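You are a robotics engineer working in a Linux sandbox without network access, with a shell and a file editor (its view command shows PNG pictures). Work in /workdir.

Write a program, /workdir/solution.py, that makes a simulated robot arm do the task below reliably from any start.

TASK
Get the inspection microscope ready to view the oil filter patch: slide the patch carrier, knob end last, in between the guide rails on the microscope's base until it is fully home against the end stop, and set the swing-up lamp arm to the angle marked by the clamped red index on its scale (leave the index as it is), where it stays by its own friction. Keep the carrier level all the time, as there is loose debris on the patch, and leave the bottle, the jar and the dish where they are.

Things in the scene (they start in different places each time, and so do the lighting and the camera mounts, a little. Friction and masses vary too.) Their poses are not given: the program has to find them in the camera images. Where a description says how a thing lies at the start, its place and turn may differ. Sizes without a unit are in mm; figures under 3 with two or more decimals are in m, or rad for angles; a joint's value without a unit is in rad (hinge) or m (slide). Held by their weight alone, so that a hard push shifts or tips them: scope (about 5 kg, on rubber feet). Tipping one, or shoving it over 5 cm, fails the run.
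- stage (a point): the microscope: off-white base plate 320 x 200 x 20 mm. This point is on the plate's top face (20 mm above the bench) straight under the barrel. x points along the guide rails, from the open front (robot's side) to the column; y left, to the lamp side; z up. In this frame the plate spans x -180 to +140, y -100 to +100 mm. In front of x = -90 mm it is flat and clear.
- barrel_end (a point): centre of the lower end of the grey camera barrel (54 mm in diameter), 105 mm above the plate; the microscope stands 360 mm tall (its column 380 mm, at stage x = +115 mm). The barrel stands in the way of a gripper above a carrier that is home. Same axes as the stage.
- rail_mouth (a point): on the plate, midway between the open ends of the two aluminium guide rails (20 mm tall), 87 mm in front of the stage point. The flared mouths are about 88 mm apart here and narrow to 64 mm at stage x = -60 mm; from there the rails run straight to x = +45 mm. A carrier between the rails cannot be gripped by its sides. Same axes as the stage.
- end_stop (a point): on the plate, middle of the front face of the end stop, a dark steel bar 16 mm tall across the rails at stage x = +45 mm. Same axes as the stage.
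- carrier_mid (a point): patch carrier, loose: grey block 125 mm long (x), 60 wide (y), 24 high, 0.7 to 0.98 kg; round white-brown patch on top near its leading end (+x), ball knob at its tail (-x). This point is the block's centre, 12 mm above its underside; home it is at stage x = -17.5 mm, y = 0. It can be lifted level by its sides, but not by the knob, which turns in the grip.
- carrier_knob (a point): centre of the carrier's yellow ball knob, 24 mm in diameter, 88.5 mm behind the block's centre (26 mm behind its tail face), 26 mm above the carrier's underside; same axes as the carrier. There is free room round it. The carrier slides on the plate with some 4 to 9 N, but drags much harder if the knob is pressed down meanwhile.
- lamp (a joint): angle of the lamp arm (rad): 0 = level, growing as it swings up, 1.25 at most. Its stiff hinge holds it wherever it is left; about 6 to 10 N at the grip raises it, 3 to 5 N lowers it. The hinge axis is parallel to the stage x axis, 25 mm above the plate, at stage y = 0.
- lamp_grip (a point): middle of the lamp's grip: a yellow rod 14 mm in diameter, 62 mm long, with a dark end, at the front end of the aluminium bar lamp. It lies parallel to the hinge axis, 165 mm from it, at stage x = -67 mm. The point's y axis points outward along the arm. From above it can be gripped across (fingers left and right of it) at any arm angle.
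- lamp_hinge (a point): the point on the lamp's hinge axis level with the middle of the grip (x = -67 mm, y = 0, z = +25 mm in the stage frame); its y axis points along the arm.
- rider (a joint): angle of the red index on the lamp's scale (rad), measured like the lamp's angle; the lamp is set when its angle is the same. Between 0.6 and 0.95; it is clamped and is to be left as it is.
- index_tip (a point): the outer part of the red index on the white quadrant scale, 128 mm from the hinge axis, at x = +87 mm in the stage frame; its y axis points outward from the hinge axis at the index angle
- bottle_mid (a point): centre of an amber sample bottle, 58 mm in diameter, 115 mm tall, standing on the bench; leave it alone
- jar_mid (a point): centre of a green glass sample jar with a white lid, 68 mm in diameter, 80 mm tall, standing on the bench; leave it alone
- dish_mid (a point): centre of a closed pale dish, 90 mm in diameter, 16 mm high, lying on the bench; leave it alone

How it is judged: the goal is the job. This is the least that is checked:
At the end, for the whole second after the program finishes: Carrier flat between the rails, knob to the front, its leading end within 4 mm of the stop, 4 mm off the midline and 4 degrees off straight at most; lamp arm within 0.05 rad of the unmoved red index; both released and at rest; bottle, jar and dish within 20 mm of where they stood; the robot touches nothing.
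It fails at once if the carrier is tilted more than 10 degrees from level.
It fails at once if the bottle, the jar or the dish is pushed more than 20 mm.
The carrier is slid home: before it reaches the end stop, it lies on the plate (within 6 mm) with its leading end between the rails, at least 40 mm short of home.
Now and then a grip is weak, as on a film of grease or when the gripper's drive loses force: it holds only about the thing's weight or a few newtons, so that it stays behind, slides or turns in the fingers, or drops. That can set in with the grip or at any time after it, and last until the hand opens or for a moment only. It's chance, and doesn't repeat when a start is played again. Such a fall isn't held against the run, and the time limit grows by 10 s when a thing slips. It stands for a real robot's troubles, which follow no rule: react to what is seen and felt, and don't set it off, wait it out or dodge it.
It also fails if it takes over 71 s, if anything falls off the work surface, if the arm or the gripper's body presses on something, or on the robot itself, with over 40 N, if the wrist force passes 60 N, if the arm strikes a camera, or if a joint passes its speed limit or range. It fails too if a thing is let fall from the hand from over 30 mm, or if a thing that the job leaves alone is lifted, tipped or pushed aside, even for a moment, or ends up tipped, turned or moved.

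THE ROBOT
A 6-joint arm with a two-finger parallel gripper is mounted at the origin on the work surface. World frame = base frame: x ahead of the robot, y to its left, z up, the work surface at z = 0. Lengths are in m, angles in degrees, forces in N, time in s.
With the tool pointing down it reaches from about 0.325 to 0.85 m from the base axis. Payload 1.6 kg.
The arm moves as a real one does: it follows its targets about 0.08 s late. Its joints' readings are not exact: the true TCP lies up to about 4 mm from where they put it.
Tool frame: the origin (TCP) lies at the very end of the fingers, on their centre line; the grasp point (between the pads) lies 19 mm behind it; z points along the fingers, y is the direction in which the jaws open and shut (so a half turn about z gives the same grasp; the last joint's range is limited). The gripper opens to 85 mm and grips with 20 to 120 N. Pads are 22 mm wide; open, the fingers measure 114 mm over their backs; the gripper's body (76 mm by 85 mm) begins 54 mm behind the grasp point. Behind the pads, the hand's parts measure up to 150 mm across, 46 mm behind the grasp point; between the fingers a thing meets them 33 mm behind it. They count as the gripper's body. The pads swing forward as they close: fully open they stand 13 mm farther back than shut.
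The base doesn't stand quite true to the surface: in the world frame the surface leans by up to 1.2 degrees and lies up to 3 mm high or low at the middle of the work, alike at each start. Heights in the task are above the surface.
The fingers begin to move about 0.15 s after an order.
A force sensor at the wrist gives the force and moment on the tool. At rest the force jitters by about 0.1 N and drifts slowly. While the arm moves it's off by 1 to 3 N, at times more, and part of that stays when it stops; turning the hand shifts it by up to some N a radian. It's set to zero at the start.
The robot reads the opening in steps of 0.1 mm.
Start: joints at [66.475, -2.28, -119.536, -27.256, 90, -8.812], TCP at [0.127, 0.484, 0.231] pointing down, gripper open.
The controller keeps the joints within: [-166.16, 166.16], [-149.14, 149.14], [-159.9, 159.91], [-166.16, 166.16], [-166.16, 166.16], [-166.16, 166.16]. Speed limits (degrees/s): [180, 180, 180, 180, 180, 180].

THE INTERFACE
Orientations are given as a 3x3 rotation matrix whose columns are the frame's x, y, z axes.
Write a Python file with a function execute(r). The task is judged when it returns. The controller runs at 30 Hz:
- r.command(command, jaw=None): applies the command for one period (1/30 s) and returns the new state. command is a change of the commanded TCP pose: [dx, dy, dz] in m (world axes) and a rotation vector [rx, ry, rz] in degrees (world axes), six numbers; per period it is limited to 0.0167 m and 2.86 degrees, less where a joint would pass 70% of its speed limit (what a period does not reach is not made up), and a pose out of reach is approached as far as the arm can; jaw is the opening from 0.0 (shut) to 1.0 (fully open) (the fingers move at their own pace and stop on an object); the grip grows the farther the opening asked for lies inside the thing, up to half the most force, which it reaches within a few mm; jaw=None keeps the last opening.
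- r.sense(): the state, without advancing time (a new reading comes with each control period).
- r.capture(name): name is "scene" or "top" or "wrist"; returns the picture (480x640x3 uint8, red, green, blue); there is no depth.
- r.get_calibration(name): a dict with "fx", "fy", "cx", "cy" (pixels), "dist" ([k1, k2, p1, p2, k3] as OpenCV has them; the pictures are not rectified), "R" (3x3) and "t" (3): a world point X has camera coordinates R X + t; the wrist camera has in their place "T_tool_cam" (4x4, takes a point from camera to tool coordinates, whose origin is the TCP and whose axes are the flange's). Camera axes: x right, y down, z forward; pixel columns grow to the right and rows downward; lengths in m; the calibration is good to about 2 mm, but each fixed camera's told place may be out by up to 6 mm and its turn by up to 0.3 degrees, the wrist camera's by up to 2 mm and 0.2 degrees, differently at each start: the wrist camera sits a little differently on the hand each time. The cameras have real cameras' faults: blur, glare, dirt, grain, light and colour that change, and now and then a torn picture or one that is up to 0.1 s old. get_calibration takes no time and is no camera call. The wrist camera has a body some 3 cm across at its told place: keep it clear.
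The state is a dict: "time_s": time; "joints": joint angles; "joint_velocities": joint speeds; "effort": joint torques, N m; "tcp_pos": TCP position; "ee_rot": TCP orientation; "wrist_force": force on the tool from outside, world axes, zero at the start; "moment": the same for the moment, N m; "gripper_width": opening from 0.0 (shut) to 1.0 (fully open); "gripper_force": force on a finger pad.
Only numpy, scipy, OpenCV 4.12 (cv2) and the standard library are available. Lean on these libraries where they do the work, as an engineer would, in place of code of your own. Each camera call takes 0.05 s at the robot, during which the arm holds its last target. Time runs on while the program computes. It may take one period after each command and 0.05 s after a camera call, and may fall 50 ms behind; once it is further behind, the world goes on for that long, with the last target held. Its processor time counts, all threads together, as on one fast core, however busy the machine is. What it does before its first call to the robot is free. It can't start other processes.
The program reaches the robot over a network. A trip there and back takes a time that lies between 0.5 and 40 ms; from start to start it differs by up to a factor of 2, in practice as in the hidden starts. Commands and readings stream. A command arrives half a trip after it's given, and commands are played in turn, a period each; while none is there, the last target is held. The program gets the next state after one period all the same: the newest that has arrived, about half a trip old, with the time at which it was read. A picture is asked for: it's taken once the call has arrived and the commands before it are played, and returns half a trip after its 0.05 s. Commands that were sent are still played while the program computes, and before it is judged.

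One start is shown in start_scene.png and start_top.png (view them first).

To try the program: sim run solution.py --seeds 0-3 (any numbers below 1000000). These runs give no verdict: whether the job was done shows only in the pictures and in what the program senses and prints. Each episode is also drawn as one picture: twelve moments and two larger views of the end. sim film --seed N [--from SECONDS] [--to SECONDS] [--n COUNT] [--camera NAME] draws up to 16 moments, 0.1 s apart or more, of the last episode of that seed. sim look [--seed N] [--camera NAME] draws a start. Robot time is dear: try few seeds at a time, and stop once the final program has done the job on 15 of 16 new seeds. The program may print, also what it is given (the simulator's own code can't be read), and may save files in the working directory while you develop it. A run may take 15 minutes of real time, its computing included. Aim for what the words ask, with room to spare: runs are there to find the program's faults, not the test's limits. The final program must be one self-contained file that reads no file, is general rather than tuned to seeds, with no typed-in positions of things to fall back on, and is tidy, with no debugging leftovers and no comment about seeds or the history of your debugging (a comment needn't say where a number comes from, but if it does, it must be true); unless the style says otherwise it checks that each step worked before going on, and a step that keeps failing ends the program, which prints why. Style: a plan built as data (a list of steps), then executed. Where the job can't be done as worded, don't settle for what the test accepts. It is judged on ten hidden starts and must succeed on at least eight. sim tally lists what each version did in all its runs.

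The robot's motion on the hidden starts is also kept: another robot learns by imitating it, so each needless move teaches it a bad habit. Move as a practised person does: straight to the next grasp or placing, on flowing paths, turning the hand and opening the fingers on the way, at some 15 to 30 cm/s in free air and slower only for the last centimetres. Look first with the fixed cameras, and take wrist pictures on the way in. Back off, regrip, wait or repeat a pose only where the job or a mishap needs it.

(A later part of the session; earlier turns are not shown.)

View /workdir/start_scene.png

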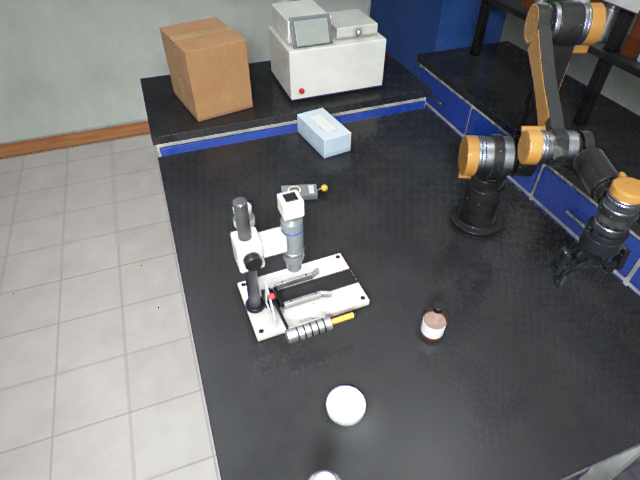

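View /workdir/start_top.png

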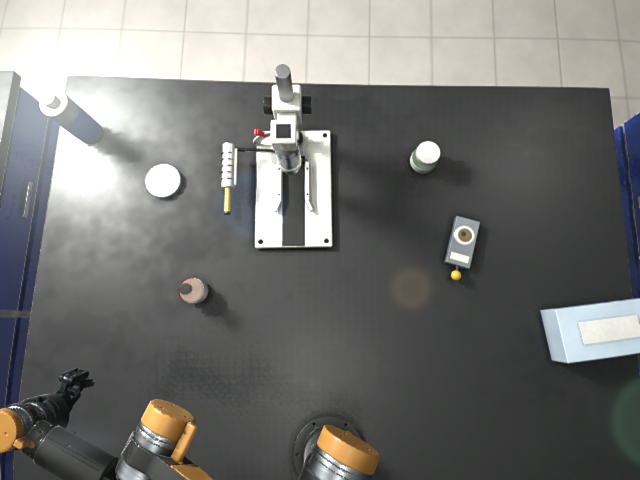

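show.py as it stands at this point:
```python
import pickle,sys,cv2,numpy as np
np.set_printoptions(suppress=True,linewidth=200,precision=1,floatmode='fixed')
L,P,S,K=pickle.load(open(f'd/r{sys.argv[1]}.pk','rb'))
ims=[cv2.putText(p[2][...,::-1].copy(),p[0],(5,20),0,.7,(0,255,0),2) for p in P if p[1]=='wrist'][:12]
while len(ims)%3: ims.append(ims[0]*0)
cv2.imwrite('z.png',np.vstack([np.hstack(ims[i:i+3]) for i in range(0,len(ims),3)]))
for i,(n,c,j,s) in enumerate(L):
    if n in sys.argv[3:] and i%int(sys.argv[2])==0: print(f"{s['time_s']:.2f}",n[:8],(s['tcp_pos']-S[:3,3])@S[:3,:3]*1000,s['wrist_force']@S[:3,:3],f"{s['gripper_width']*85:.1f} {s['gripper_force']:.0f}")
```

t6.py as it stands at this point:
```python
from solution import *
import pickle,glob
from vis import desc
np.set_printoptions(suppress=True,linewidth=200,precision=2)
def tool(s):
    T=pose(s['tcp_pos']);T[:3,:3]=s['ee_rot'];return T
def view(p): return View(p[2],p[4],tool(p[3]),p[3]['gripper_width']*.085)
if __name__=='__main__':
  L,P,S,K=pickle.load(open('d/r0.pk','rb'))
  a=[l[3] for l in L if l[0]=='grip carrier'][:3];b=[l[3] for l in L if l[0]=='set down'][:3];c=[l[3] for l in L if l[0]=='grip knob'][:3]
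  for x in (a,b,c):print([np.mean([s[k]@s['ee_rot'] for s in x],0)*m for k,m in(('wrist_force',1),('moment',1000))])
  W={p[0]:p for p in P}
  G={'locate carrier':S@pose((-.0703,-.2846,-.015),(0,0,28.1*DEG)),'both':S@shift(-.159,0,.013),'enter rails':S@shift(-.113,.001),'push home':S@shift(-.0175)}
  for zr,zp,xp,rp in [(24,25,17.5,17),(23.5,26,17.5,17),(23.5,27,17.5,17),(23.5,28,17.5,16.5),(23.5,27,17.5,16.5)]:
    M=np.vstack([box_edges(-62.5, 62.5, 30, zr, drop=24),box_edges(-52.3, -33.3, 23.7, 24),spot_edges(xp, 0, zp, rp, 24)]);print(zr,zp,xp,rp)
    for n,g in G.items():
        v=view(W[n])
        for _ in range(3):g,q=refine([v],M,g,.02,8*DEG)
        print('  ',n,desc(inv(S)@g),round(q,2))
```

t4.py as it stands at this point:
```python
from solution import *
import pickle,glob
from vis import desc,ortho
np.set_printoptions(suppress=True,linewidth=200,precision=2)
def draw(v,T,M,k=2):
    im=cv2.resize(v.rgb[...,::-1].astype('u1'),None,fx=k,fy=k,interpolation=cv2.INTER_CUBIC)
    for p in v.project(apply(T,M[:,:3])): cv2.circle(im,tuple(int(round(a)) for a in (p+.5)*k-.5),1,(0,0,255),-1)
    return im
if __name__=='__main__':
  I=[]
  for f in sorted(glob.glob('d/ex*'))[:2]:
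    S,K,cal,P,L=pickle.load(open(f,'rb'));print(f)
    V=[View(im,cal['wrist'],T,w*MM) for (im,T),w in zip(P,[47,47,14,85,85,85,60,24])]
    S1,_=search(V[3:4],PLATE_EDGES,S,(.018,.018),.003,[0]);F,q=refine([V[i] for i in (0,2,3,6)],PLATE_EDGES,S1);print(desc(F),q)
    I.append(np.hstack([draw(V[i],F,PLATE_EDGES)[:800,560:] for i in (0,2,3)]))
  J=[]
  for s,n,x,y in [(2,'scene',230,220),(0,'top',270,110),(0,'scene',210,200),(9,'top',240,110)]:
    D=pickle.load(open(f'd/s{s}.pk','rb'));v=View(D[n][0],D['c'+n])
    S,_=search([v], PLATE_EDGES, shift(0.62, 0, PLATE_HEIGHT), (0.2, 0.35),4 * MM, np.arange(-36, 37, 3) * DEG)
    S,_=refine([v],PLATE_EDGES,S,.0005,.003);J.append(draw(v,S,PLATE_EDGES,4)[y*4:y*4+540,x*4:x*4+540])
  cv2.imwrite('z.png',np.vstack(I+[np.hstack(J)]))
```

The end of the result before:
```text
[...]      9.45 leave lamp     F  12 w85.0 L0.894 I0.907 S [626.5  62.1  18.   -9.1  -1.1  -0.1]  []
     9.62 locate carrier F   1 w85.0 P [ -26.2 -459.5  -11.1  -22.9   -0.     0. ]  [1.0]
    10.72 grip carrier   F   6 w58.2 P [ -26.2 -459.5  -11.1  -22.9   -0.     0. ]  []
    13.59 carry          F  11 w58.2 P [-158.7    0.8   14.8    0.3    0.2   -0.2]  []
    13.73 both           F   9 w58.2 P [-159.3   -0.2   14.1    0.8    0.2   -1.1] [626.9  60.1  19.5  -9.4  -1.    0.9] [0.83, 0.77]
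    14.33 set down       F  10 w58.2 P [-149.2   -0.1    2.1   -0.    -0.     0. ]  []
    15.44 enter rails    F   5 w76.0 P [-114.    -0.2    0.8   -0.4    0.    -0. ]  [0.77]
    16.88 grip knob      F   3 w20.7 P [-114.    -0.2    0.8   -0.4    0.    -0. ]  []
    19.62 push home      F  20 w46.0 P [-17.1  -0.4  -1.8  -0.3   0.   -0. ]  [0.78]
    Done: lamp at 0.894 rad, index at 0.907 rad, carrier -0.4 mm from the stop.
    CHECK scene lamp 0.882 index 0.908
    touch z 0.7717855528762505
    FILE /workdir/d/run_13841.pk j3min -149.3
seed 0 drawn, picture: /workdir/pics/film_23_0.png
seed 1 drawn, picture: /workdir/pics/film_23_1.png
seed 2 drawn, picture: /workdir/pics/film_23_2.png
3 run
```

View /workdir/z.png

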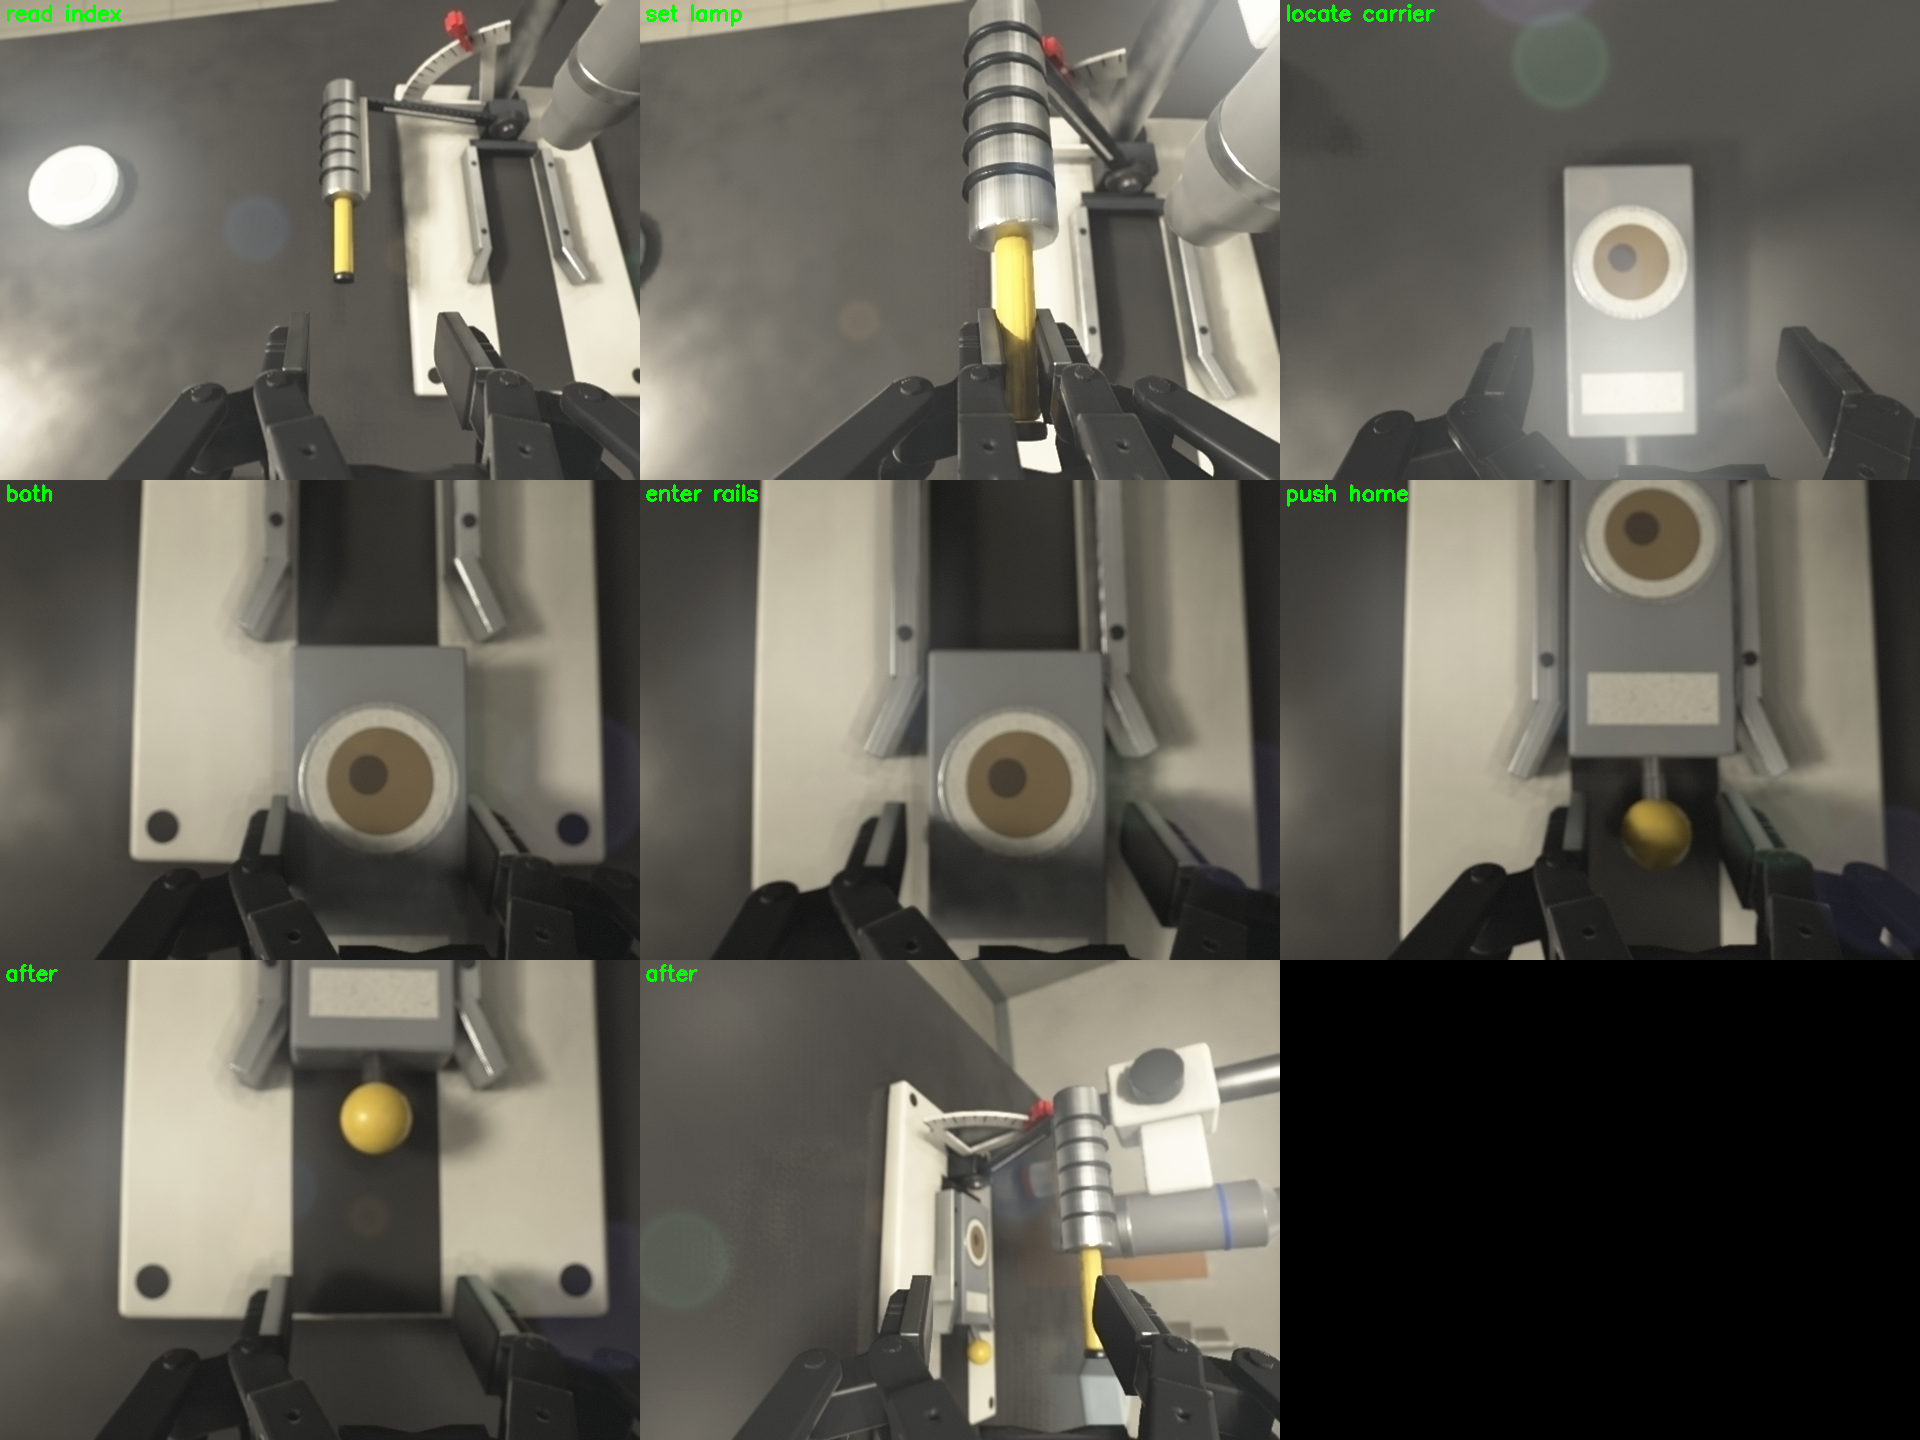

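```bash
cd /workdir; python3 show.py 1 1 'grip carrier' | awk '$(NF-1)<84';python3 show.py 1 1 'push home' | tail -24; python3 show.py 1 2 'set lamp'; cat > t7.py <<'E'
from t6 import *
from t4 import draw
I=[]
for s in range(3):
    L,P,S,K=pickle.load(open(f'd/r{s}.pk','rb'))
    v=view(P[-1]);S1,_=search([v],PLATE_EDGES,S,(.018,.018),.003,[0]);S1,q=refine([v],PLATE_EDGES,S1)
    v.clear[5:312]=1
    print(desc(S),desc(S1),q,[(round(lamp_angle(v,X),3),round(index_angle(v,X),3)) for X in (S,S1)])
    p=[p for p in P if p[0]=='both'][0];v=view(p);g=tool(p[3])@inv(SIDE_GRASP)
    r,_=search([v],CARRIER_EDGES,g,(.01,.01),.002,[0],KNOB);c,q=refine([v],CARRIER_EDGES,r,tilt_doubt=.002);print(desc(inv(g)@r),desc(inv(g)@c),q)
    I.append(draw(v,c,CARRIER_EDGES)[200:,450:1050])
    a=[l[3] for l in L if l[0]=='push home'];F=np.array([x['wrist_force']@x['ee_rot'] for x in a]);M=np.array([x['moment']@x['ee_rot'] for x in a])
    print('lever',np.linalg.lstsq(np.c_[F[:,0],-F[:,2],F[:,0]*0+1],M[:,1]*1000)[0])
cv2.imwrite('z.png',np.hstack(I))
E
python3 t7.py
```

View /workdir/z.png

```text
10.87 grip car [-300.9 -426.4  -15.1] [-1.4  0.4 -0.5] 81.6 0
10.90 grip car [-300.7 -426.5  -15.2] [-1.1  0.3 -0.2] 77.3 0
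10.93 grip car [-300.7 -426.5  -15.2] [-1.3  0.2 -0.2] 72.9 0
10.97 grip car [-300.6 -426.6  -15.1] [-1.2  0.4 -0.1] 68.3 0
11.00 grip car [-300.6 -426.6  -15.1] [-1.3  0.1 -0.3] 63.6 0
11.03 grip car [-300.6 -426.8  -14.8] [-18.1  14.4  23.7] 58.8 37
11.07 grip car [-300.5 -427.2  -14.5] [-1.7  0.5  0.1] 58.2 65
11.10 grip car [-300.5 -427.1  -14.5] [-2.7  0.2  3.0] 58.2 65
11.13 grip car [-300.5 -427.1  -14.5] [-2.6  0.6  2.4] 58.2 65
17.68 grip car [-154.5    0.6    4.4] [-1.4  0.2 -0.5] 81.6 0
17.72 grip car [-154.3    0.7    4.2] [-1.0  0.3 -0.5] 77.3 0
17.75 grip car [-154.2    0.8    4.2] [-1.1  0.1 -0.1] 72.9 0
17.78 grip car [-154.1    0.9    4.2] [-1.0  0.3 -0.2] 68.3 0
17.82 grip car [-154.0    1.0    4.3] [-1.3  0.2 -0.4] 63.6 0
17.85 grip car [-153.9    1.2    4.5] [-18.8   1.1  18.1] 58.8 35
17.88 grip car [-153.7    1.2    4.8] [-3.1  0.3  2.7] 58.2 64
17.92 grip car [-153.7    1.2    4.7] [-4.0  0.3  4.4] 58.2 64
17.95 grip car [-153.7    1.2    4.7] [-4.4  0.3  4.4] 58.2 64
22.26 push hom [-104.6    1.9   15.9] [-3.3  0.3 -3.9] 20.6 59
22.29 push hom [-104.3    1.9   15.8] [-3.5  0.1 -3.8] 20.6 59
22.32 push hom [-104.0    1.9   15.8] [-3.6  0.3 -4.1] 20.6 59
22.36 push hom [-103.6    1.9   15.7] [-3.6  0.1 -3.7] 20.6 59
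22.39 push hom [-103.3    1.9   15.6] [-3.5  0.2 -3.8] 20.6 59
22.43 push hom [-102.9    1.9   15.6] [-3.5  0.1 -4.0] 20.6 59
22.46 push hom [-102.6    1.9   15.5] [-3.5  0.0 -3.8] 20.6 59
22.49 push hom [-102.3    1.9   15.5] [-3.6  0.1 -3.5] 20.6 59
22.52 push hom [-101.9    1.9   15.5] [-3.8  0.0 -3.7] 20.6 59
22.56 push hom [-101.6    1.9   15.4] [-3.4  0.1 -3.6] 20.6 59
22.59 push hom [-101.2    1.9   15.4] [-3.5  0.4 -3.5] 20.6 59
22.62 push hom [-100.9    1.8   15.3] [-6.1  0.0 -2.9] 20.6 59
22.66 push hom [-100.9    1.8   15.0] [-8.2 -0.4 -3.0] 20.6 59
22.69 push hom [-100.9    1.7   14.7] [-10.3  -0.7  -2.6] 20.6 59
22.73 push hom [-100.9    1.6   14.4] [-12.4  -0.9  -2.4] 20.6 59
22.76 push hom [-100.9    1.6   14.1] [-16.0  -0.8   0.0] 20.6 60
22.79 push hom [-100.8    1.5   14.1] [-19.8  -0.4   2.4] 20.6 60
22.82 push hom [-100.8    1.5   14.1] [-20.2  -0.4   5.9] 20.6 60
22.86 push hom [-100.8    1.5   14.1] [-13.4  -1.2   4.1] 20.6 60
22.89 push hom [-100.8    1.5   14.1] [-11.8  -1.4   3.1] 20.6 60
22.93 push hom [-100.8    1.5   14.1] [-11.7  -1.7   2.9] 20.6 59
22.96 push hom [-100.8    1.5   14.1] [-11.8  -1.5   2.9] 20.6 59
22.99 push hom [-100.7    1.7   14.1] [-0.7  0.4 -0.5] 24.2 0
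23.02 push hom [-100.6    1.8   14.3] [-1.4  0.4 -0.0] 29.0 0
4.53 set lamp [-65.6 164.9  32.7] [-7.0  0.1  2.8] 12.2 58
4.60 set lamp [-65.6 164.9  32.7] [-6.9 -0.1  2.7] 12.2 58
4.67 set lamp [-65.6 164.9  32.7] [-2.0  0.2  0.7] 12.2 58
4.73 set lamp [-65.9 164.9  33.0] [11.3  0.7 -9.9] 12.2 58
4.80 set lamp [-65.9 164.5  36.1] [11.0  2.4 -9.9] 12.2 58
4.87 set lamp [-65.9 163.8  41.0] [  9.1   3.2 -11.6] 12.2 58
4.93 set lamp [-65.9 162.8  46.7] [  7.7   2.7 -13.3] 12.2 58
5.00 set lamp [-65.8 161.4  53.1] [  5.5   1.3 -11.7] 12.2 59
5.07 set lamp [-65.8 159.8  59.1] [  5.2   3.8 -11.4] 12.0 59
5.13 set lamp [-65.7 158.0  65.3] [  4.9   2.6 -12.8] 12.0 58
5.20 set lamp [-65.6 155.9  71.6] [  1.8   4.1 -10.9] 12.0 59
5.27 set lamp [-65.6 153.7  77.5] [  1.8   6.7 -10.9] 12.0 59
5.33 set lamp [-65.6 151.2  83.5] [  1.4   6.2 -11.6] 12.0 58
5.40 set lamp [-65.6 148.4  89.6] [ -0.1   7.0 -10.1] 12.0 59
5.47 set lamp [-65.5 145.4  95.4] [-1.0  8.6 -8.0] 12.0 59
5.53 set lamp [-65.5 142.2 101.0] [-0.7 11.3 -6.9] 12.0 59
5.60 set lamp [-65.5 138.8 106.6] [-0.7 11.1 -8.6] 12.0 59
5.67 set lamp [-65.4 135.1 112.2] [-2.2 11.2 -6.8] 12.0 59
5.73 set lamp [-65.4 131.3 117.6] [-4.1 12.6 -4.9] 12.0 59
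5.80 set lamp [-65.4 127.6 122.4] [-5.1 12.4 -3.5] 12.0 59
5.87 set lamp [-65.4 124.6 126.0] [-3.6 12.5 -5.0] 12.0 59
5.93 set lamp [-65.3 122.6 128.4] [-5.4 11.7 -3.3] 11.9 58
6.00 set lamp [-65.4 121.9 129.2] [-3.7 11.4 -4.1] 11.9 58
6.13 set lamp [-65.4 121.7 129.4] [-2.3 11.7 -4.4] 11.9 59
6.20 set lamp [-65.4 121.7 129.4] [-2.0 11.6 -4.7] 11.9 58
6.27 set lamp [-65.4 121.4 129.7] [-1.5 11.5 -5.2] 11.9 59
6.33 set lamp [-65.4 120.7 130.6] [-1.1 11.5 -6.0] 11.9 59
6.40 set lamp [-65.4 119.6 131.7] [-0.7 11.3 -6.1] 11.9 59
6.47 set lamp [-65.4 118.4 133.1] [-3.6 10.1 -4.3] 11.9 59
6.53 set lamp [-65.4 117.8 133.7] [-3.0 10.4 -4.6] 11.9 58
Traceback (most recent call last):
  File "/workdir/t7.py", line 8, in <module>
    print(desc(S),desc(S1),q,[(round(lamp_angle(v,X),3),round(index_angle(v,X),3)) for X in (S,S1)])
                                     ~~~~~~~~~~^^^^^
  File "/workdir/solution.py", line 305, in lamp_angle
    require(whole.sum() >= 4, "the lamp's grip is hidden")
    ~~~~~~~^^^^^^^^^^^^^^^^^^^^^^^^^^^^^^^^^^^^^^^^^^^^^^^
  File "/workdir/solution.py", line 48, in require
    raise StepFailed(reason)
solution.StepFailed: the lamp's grip is hidden
```

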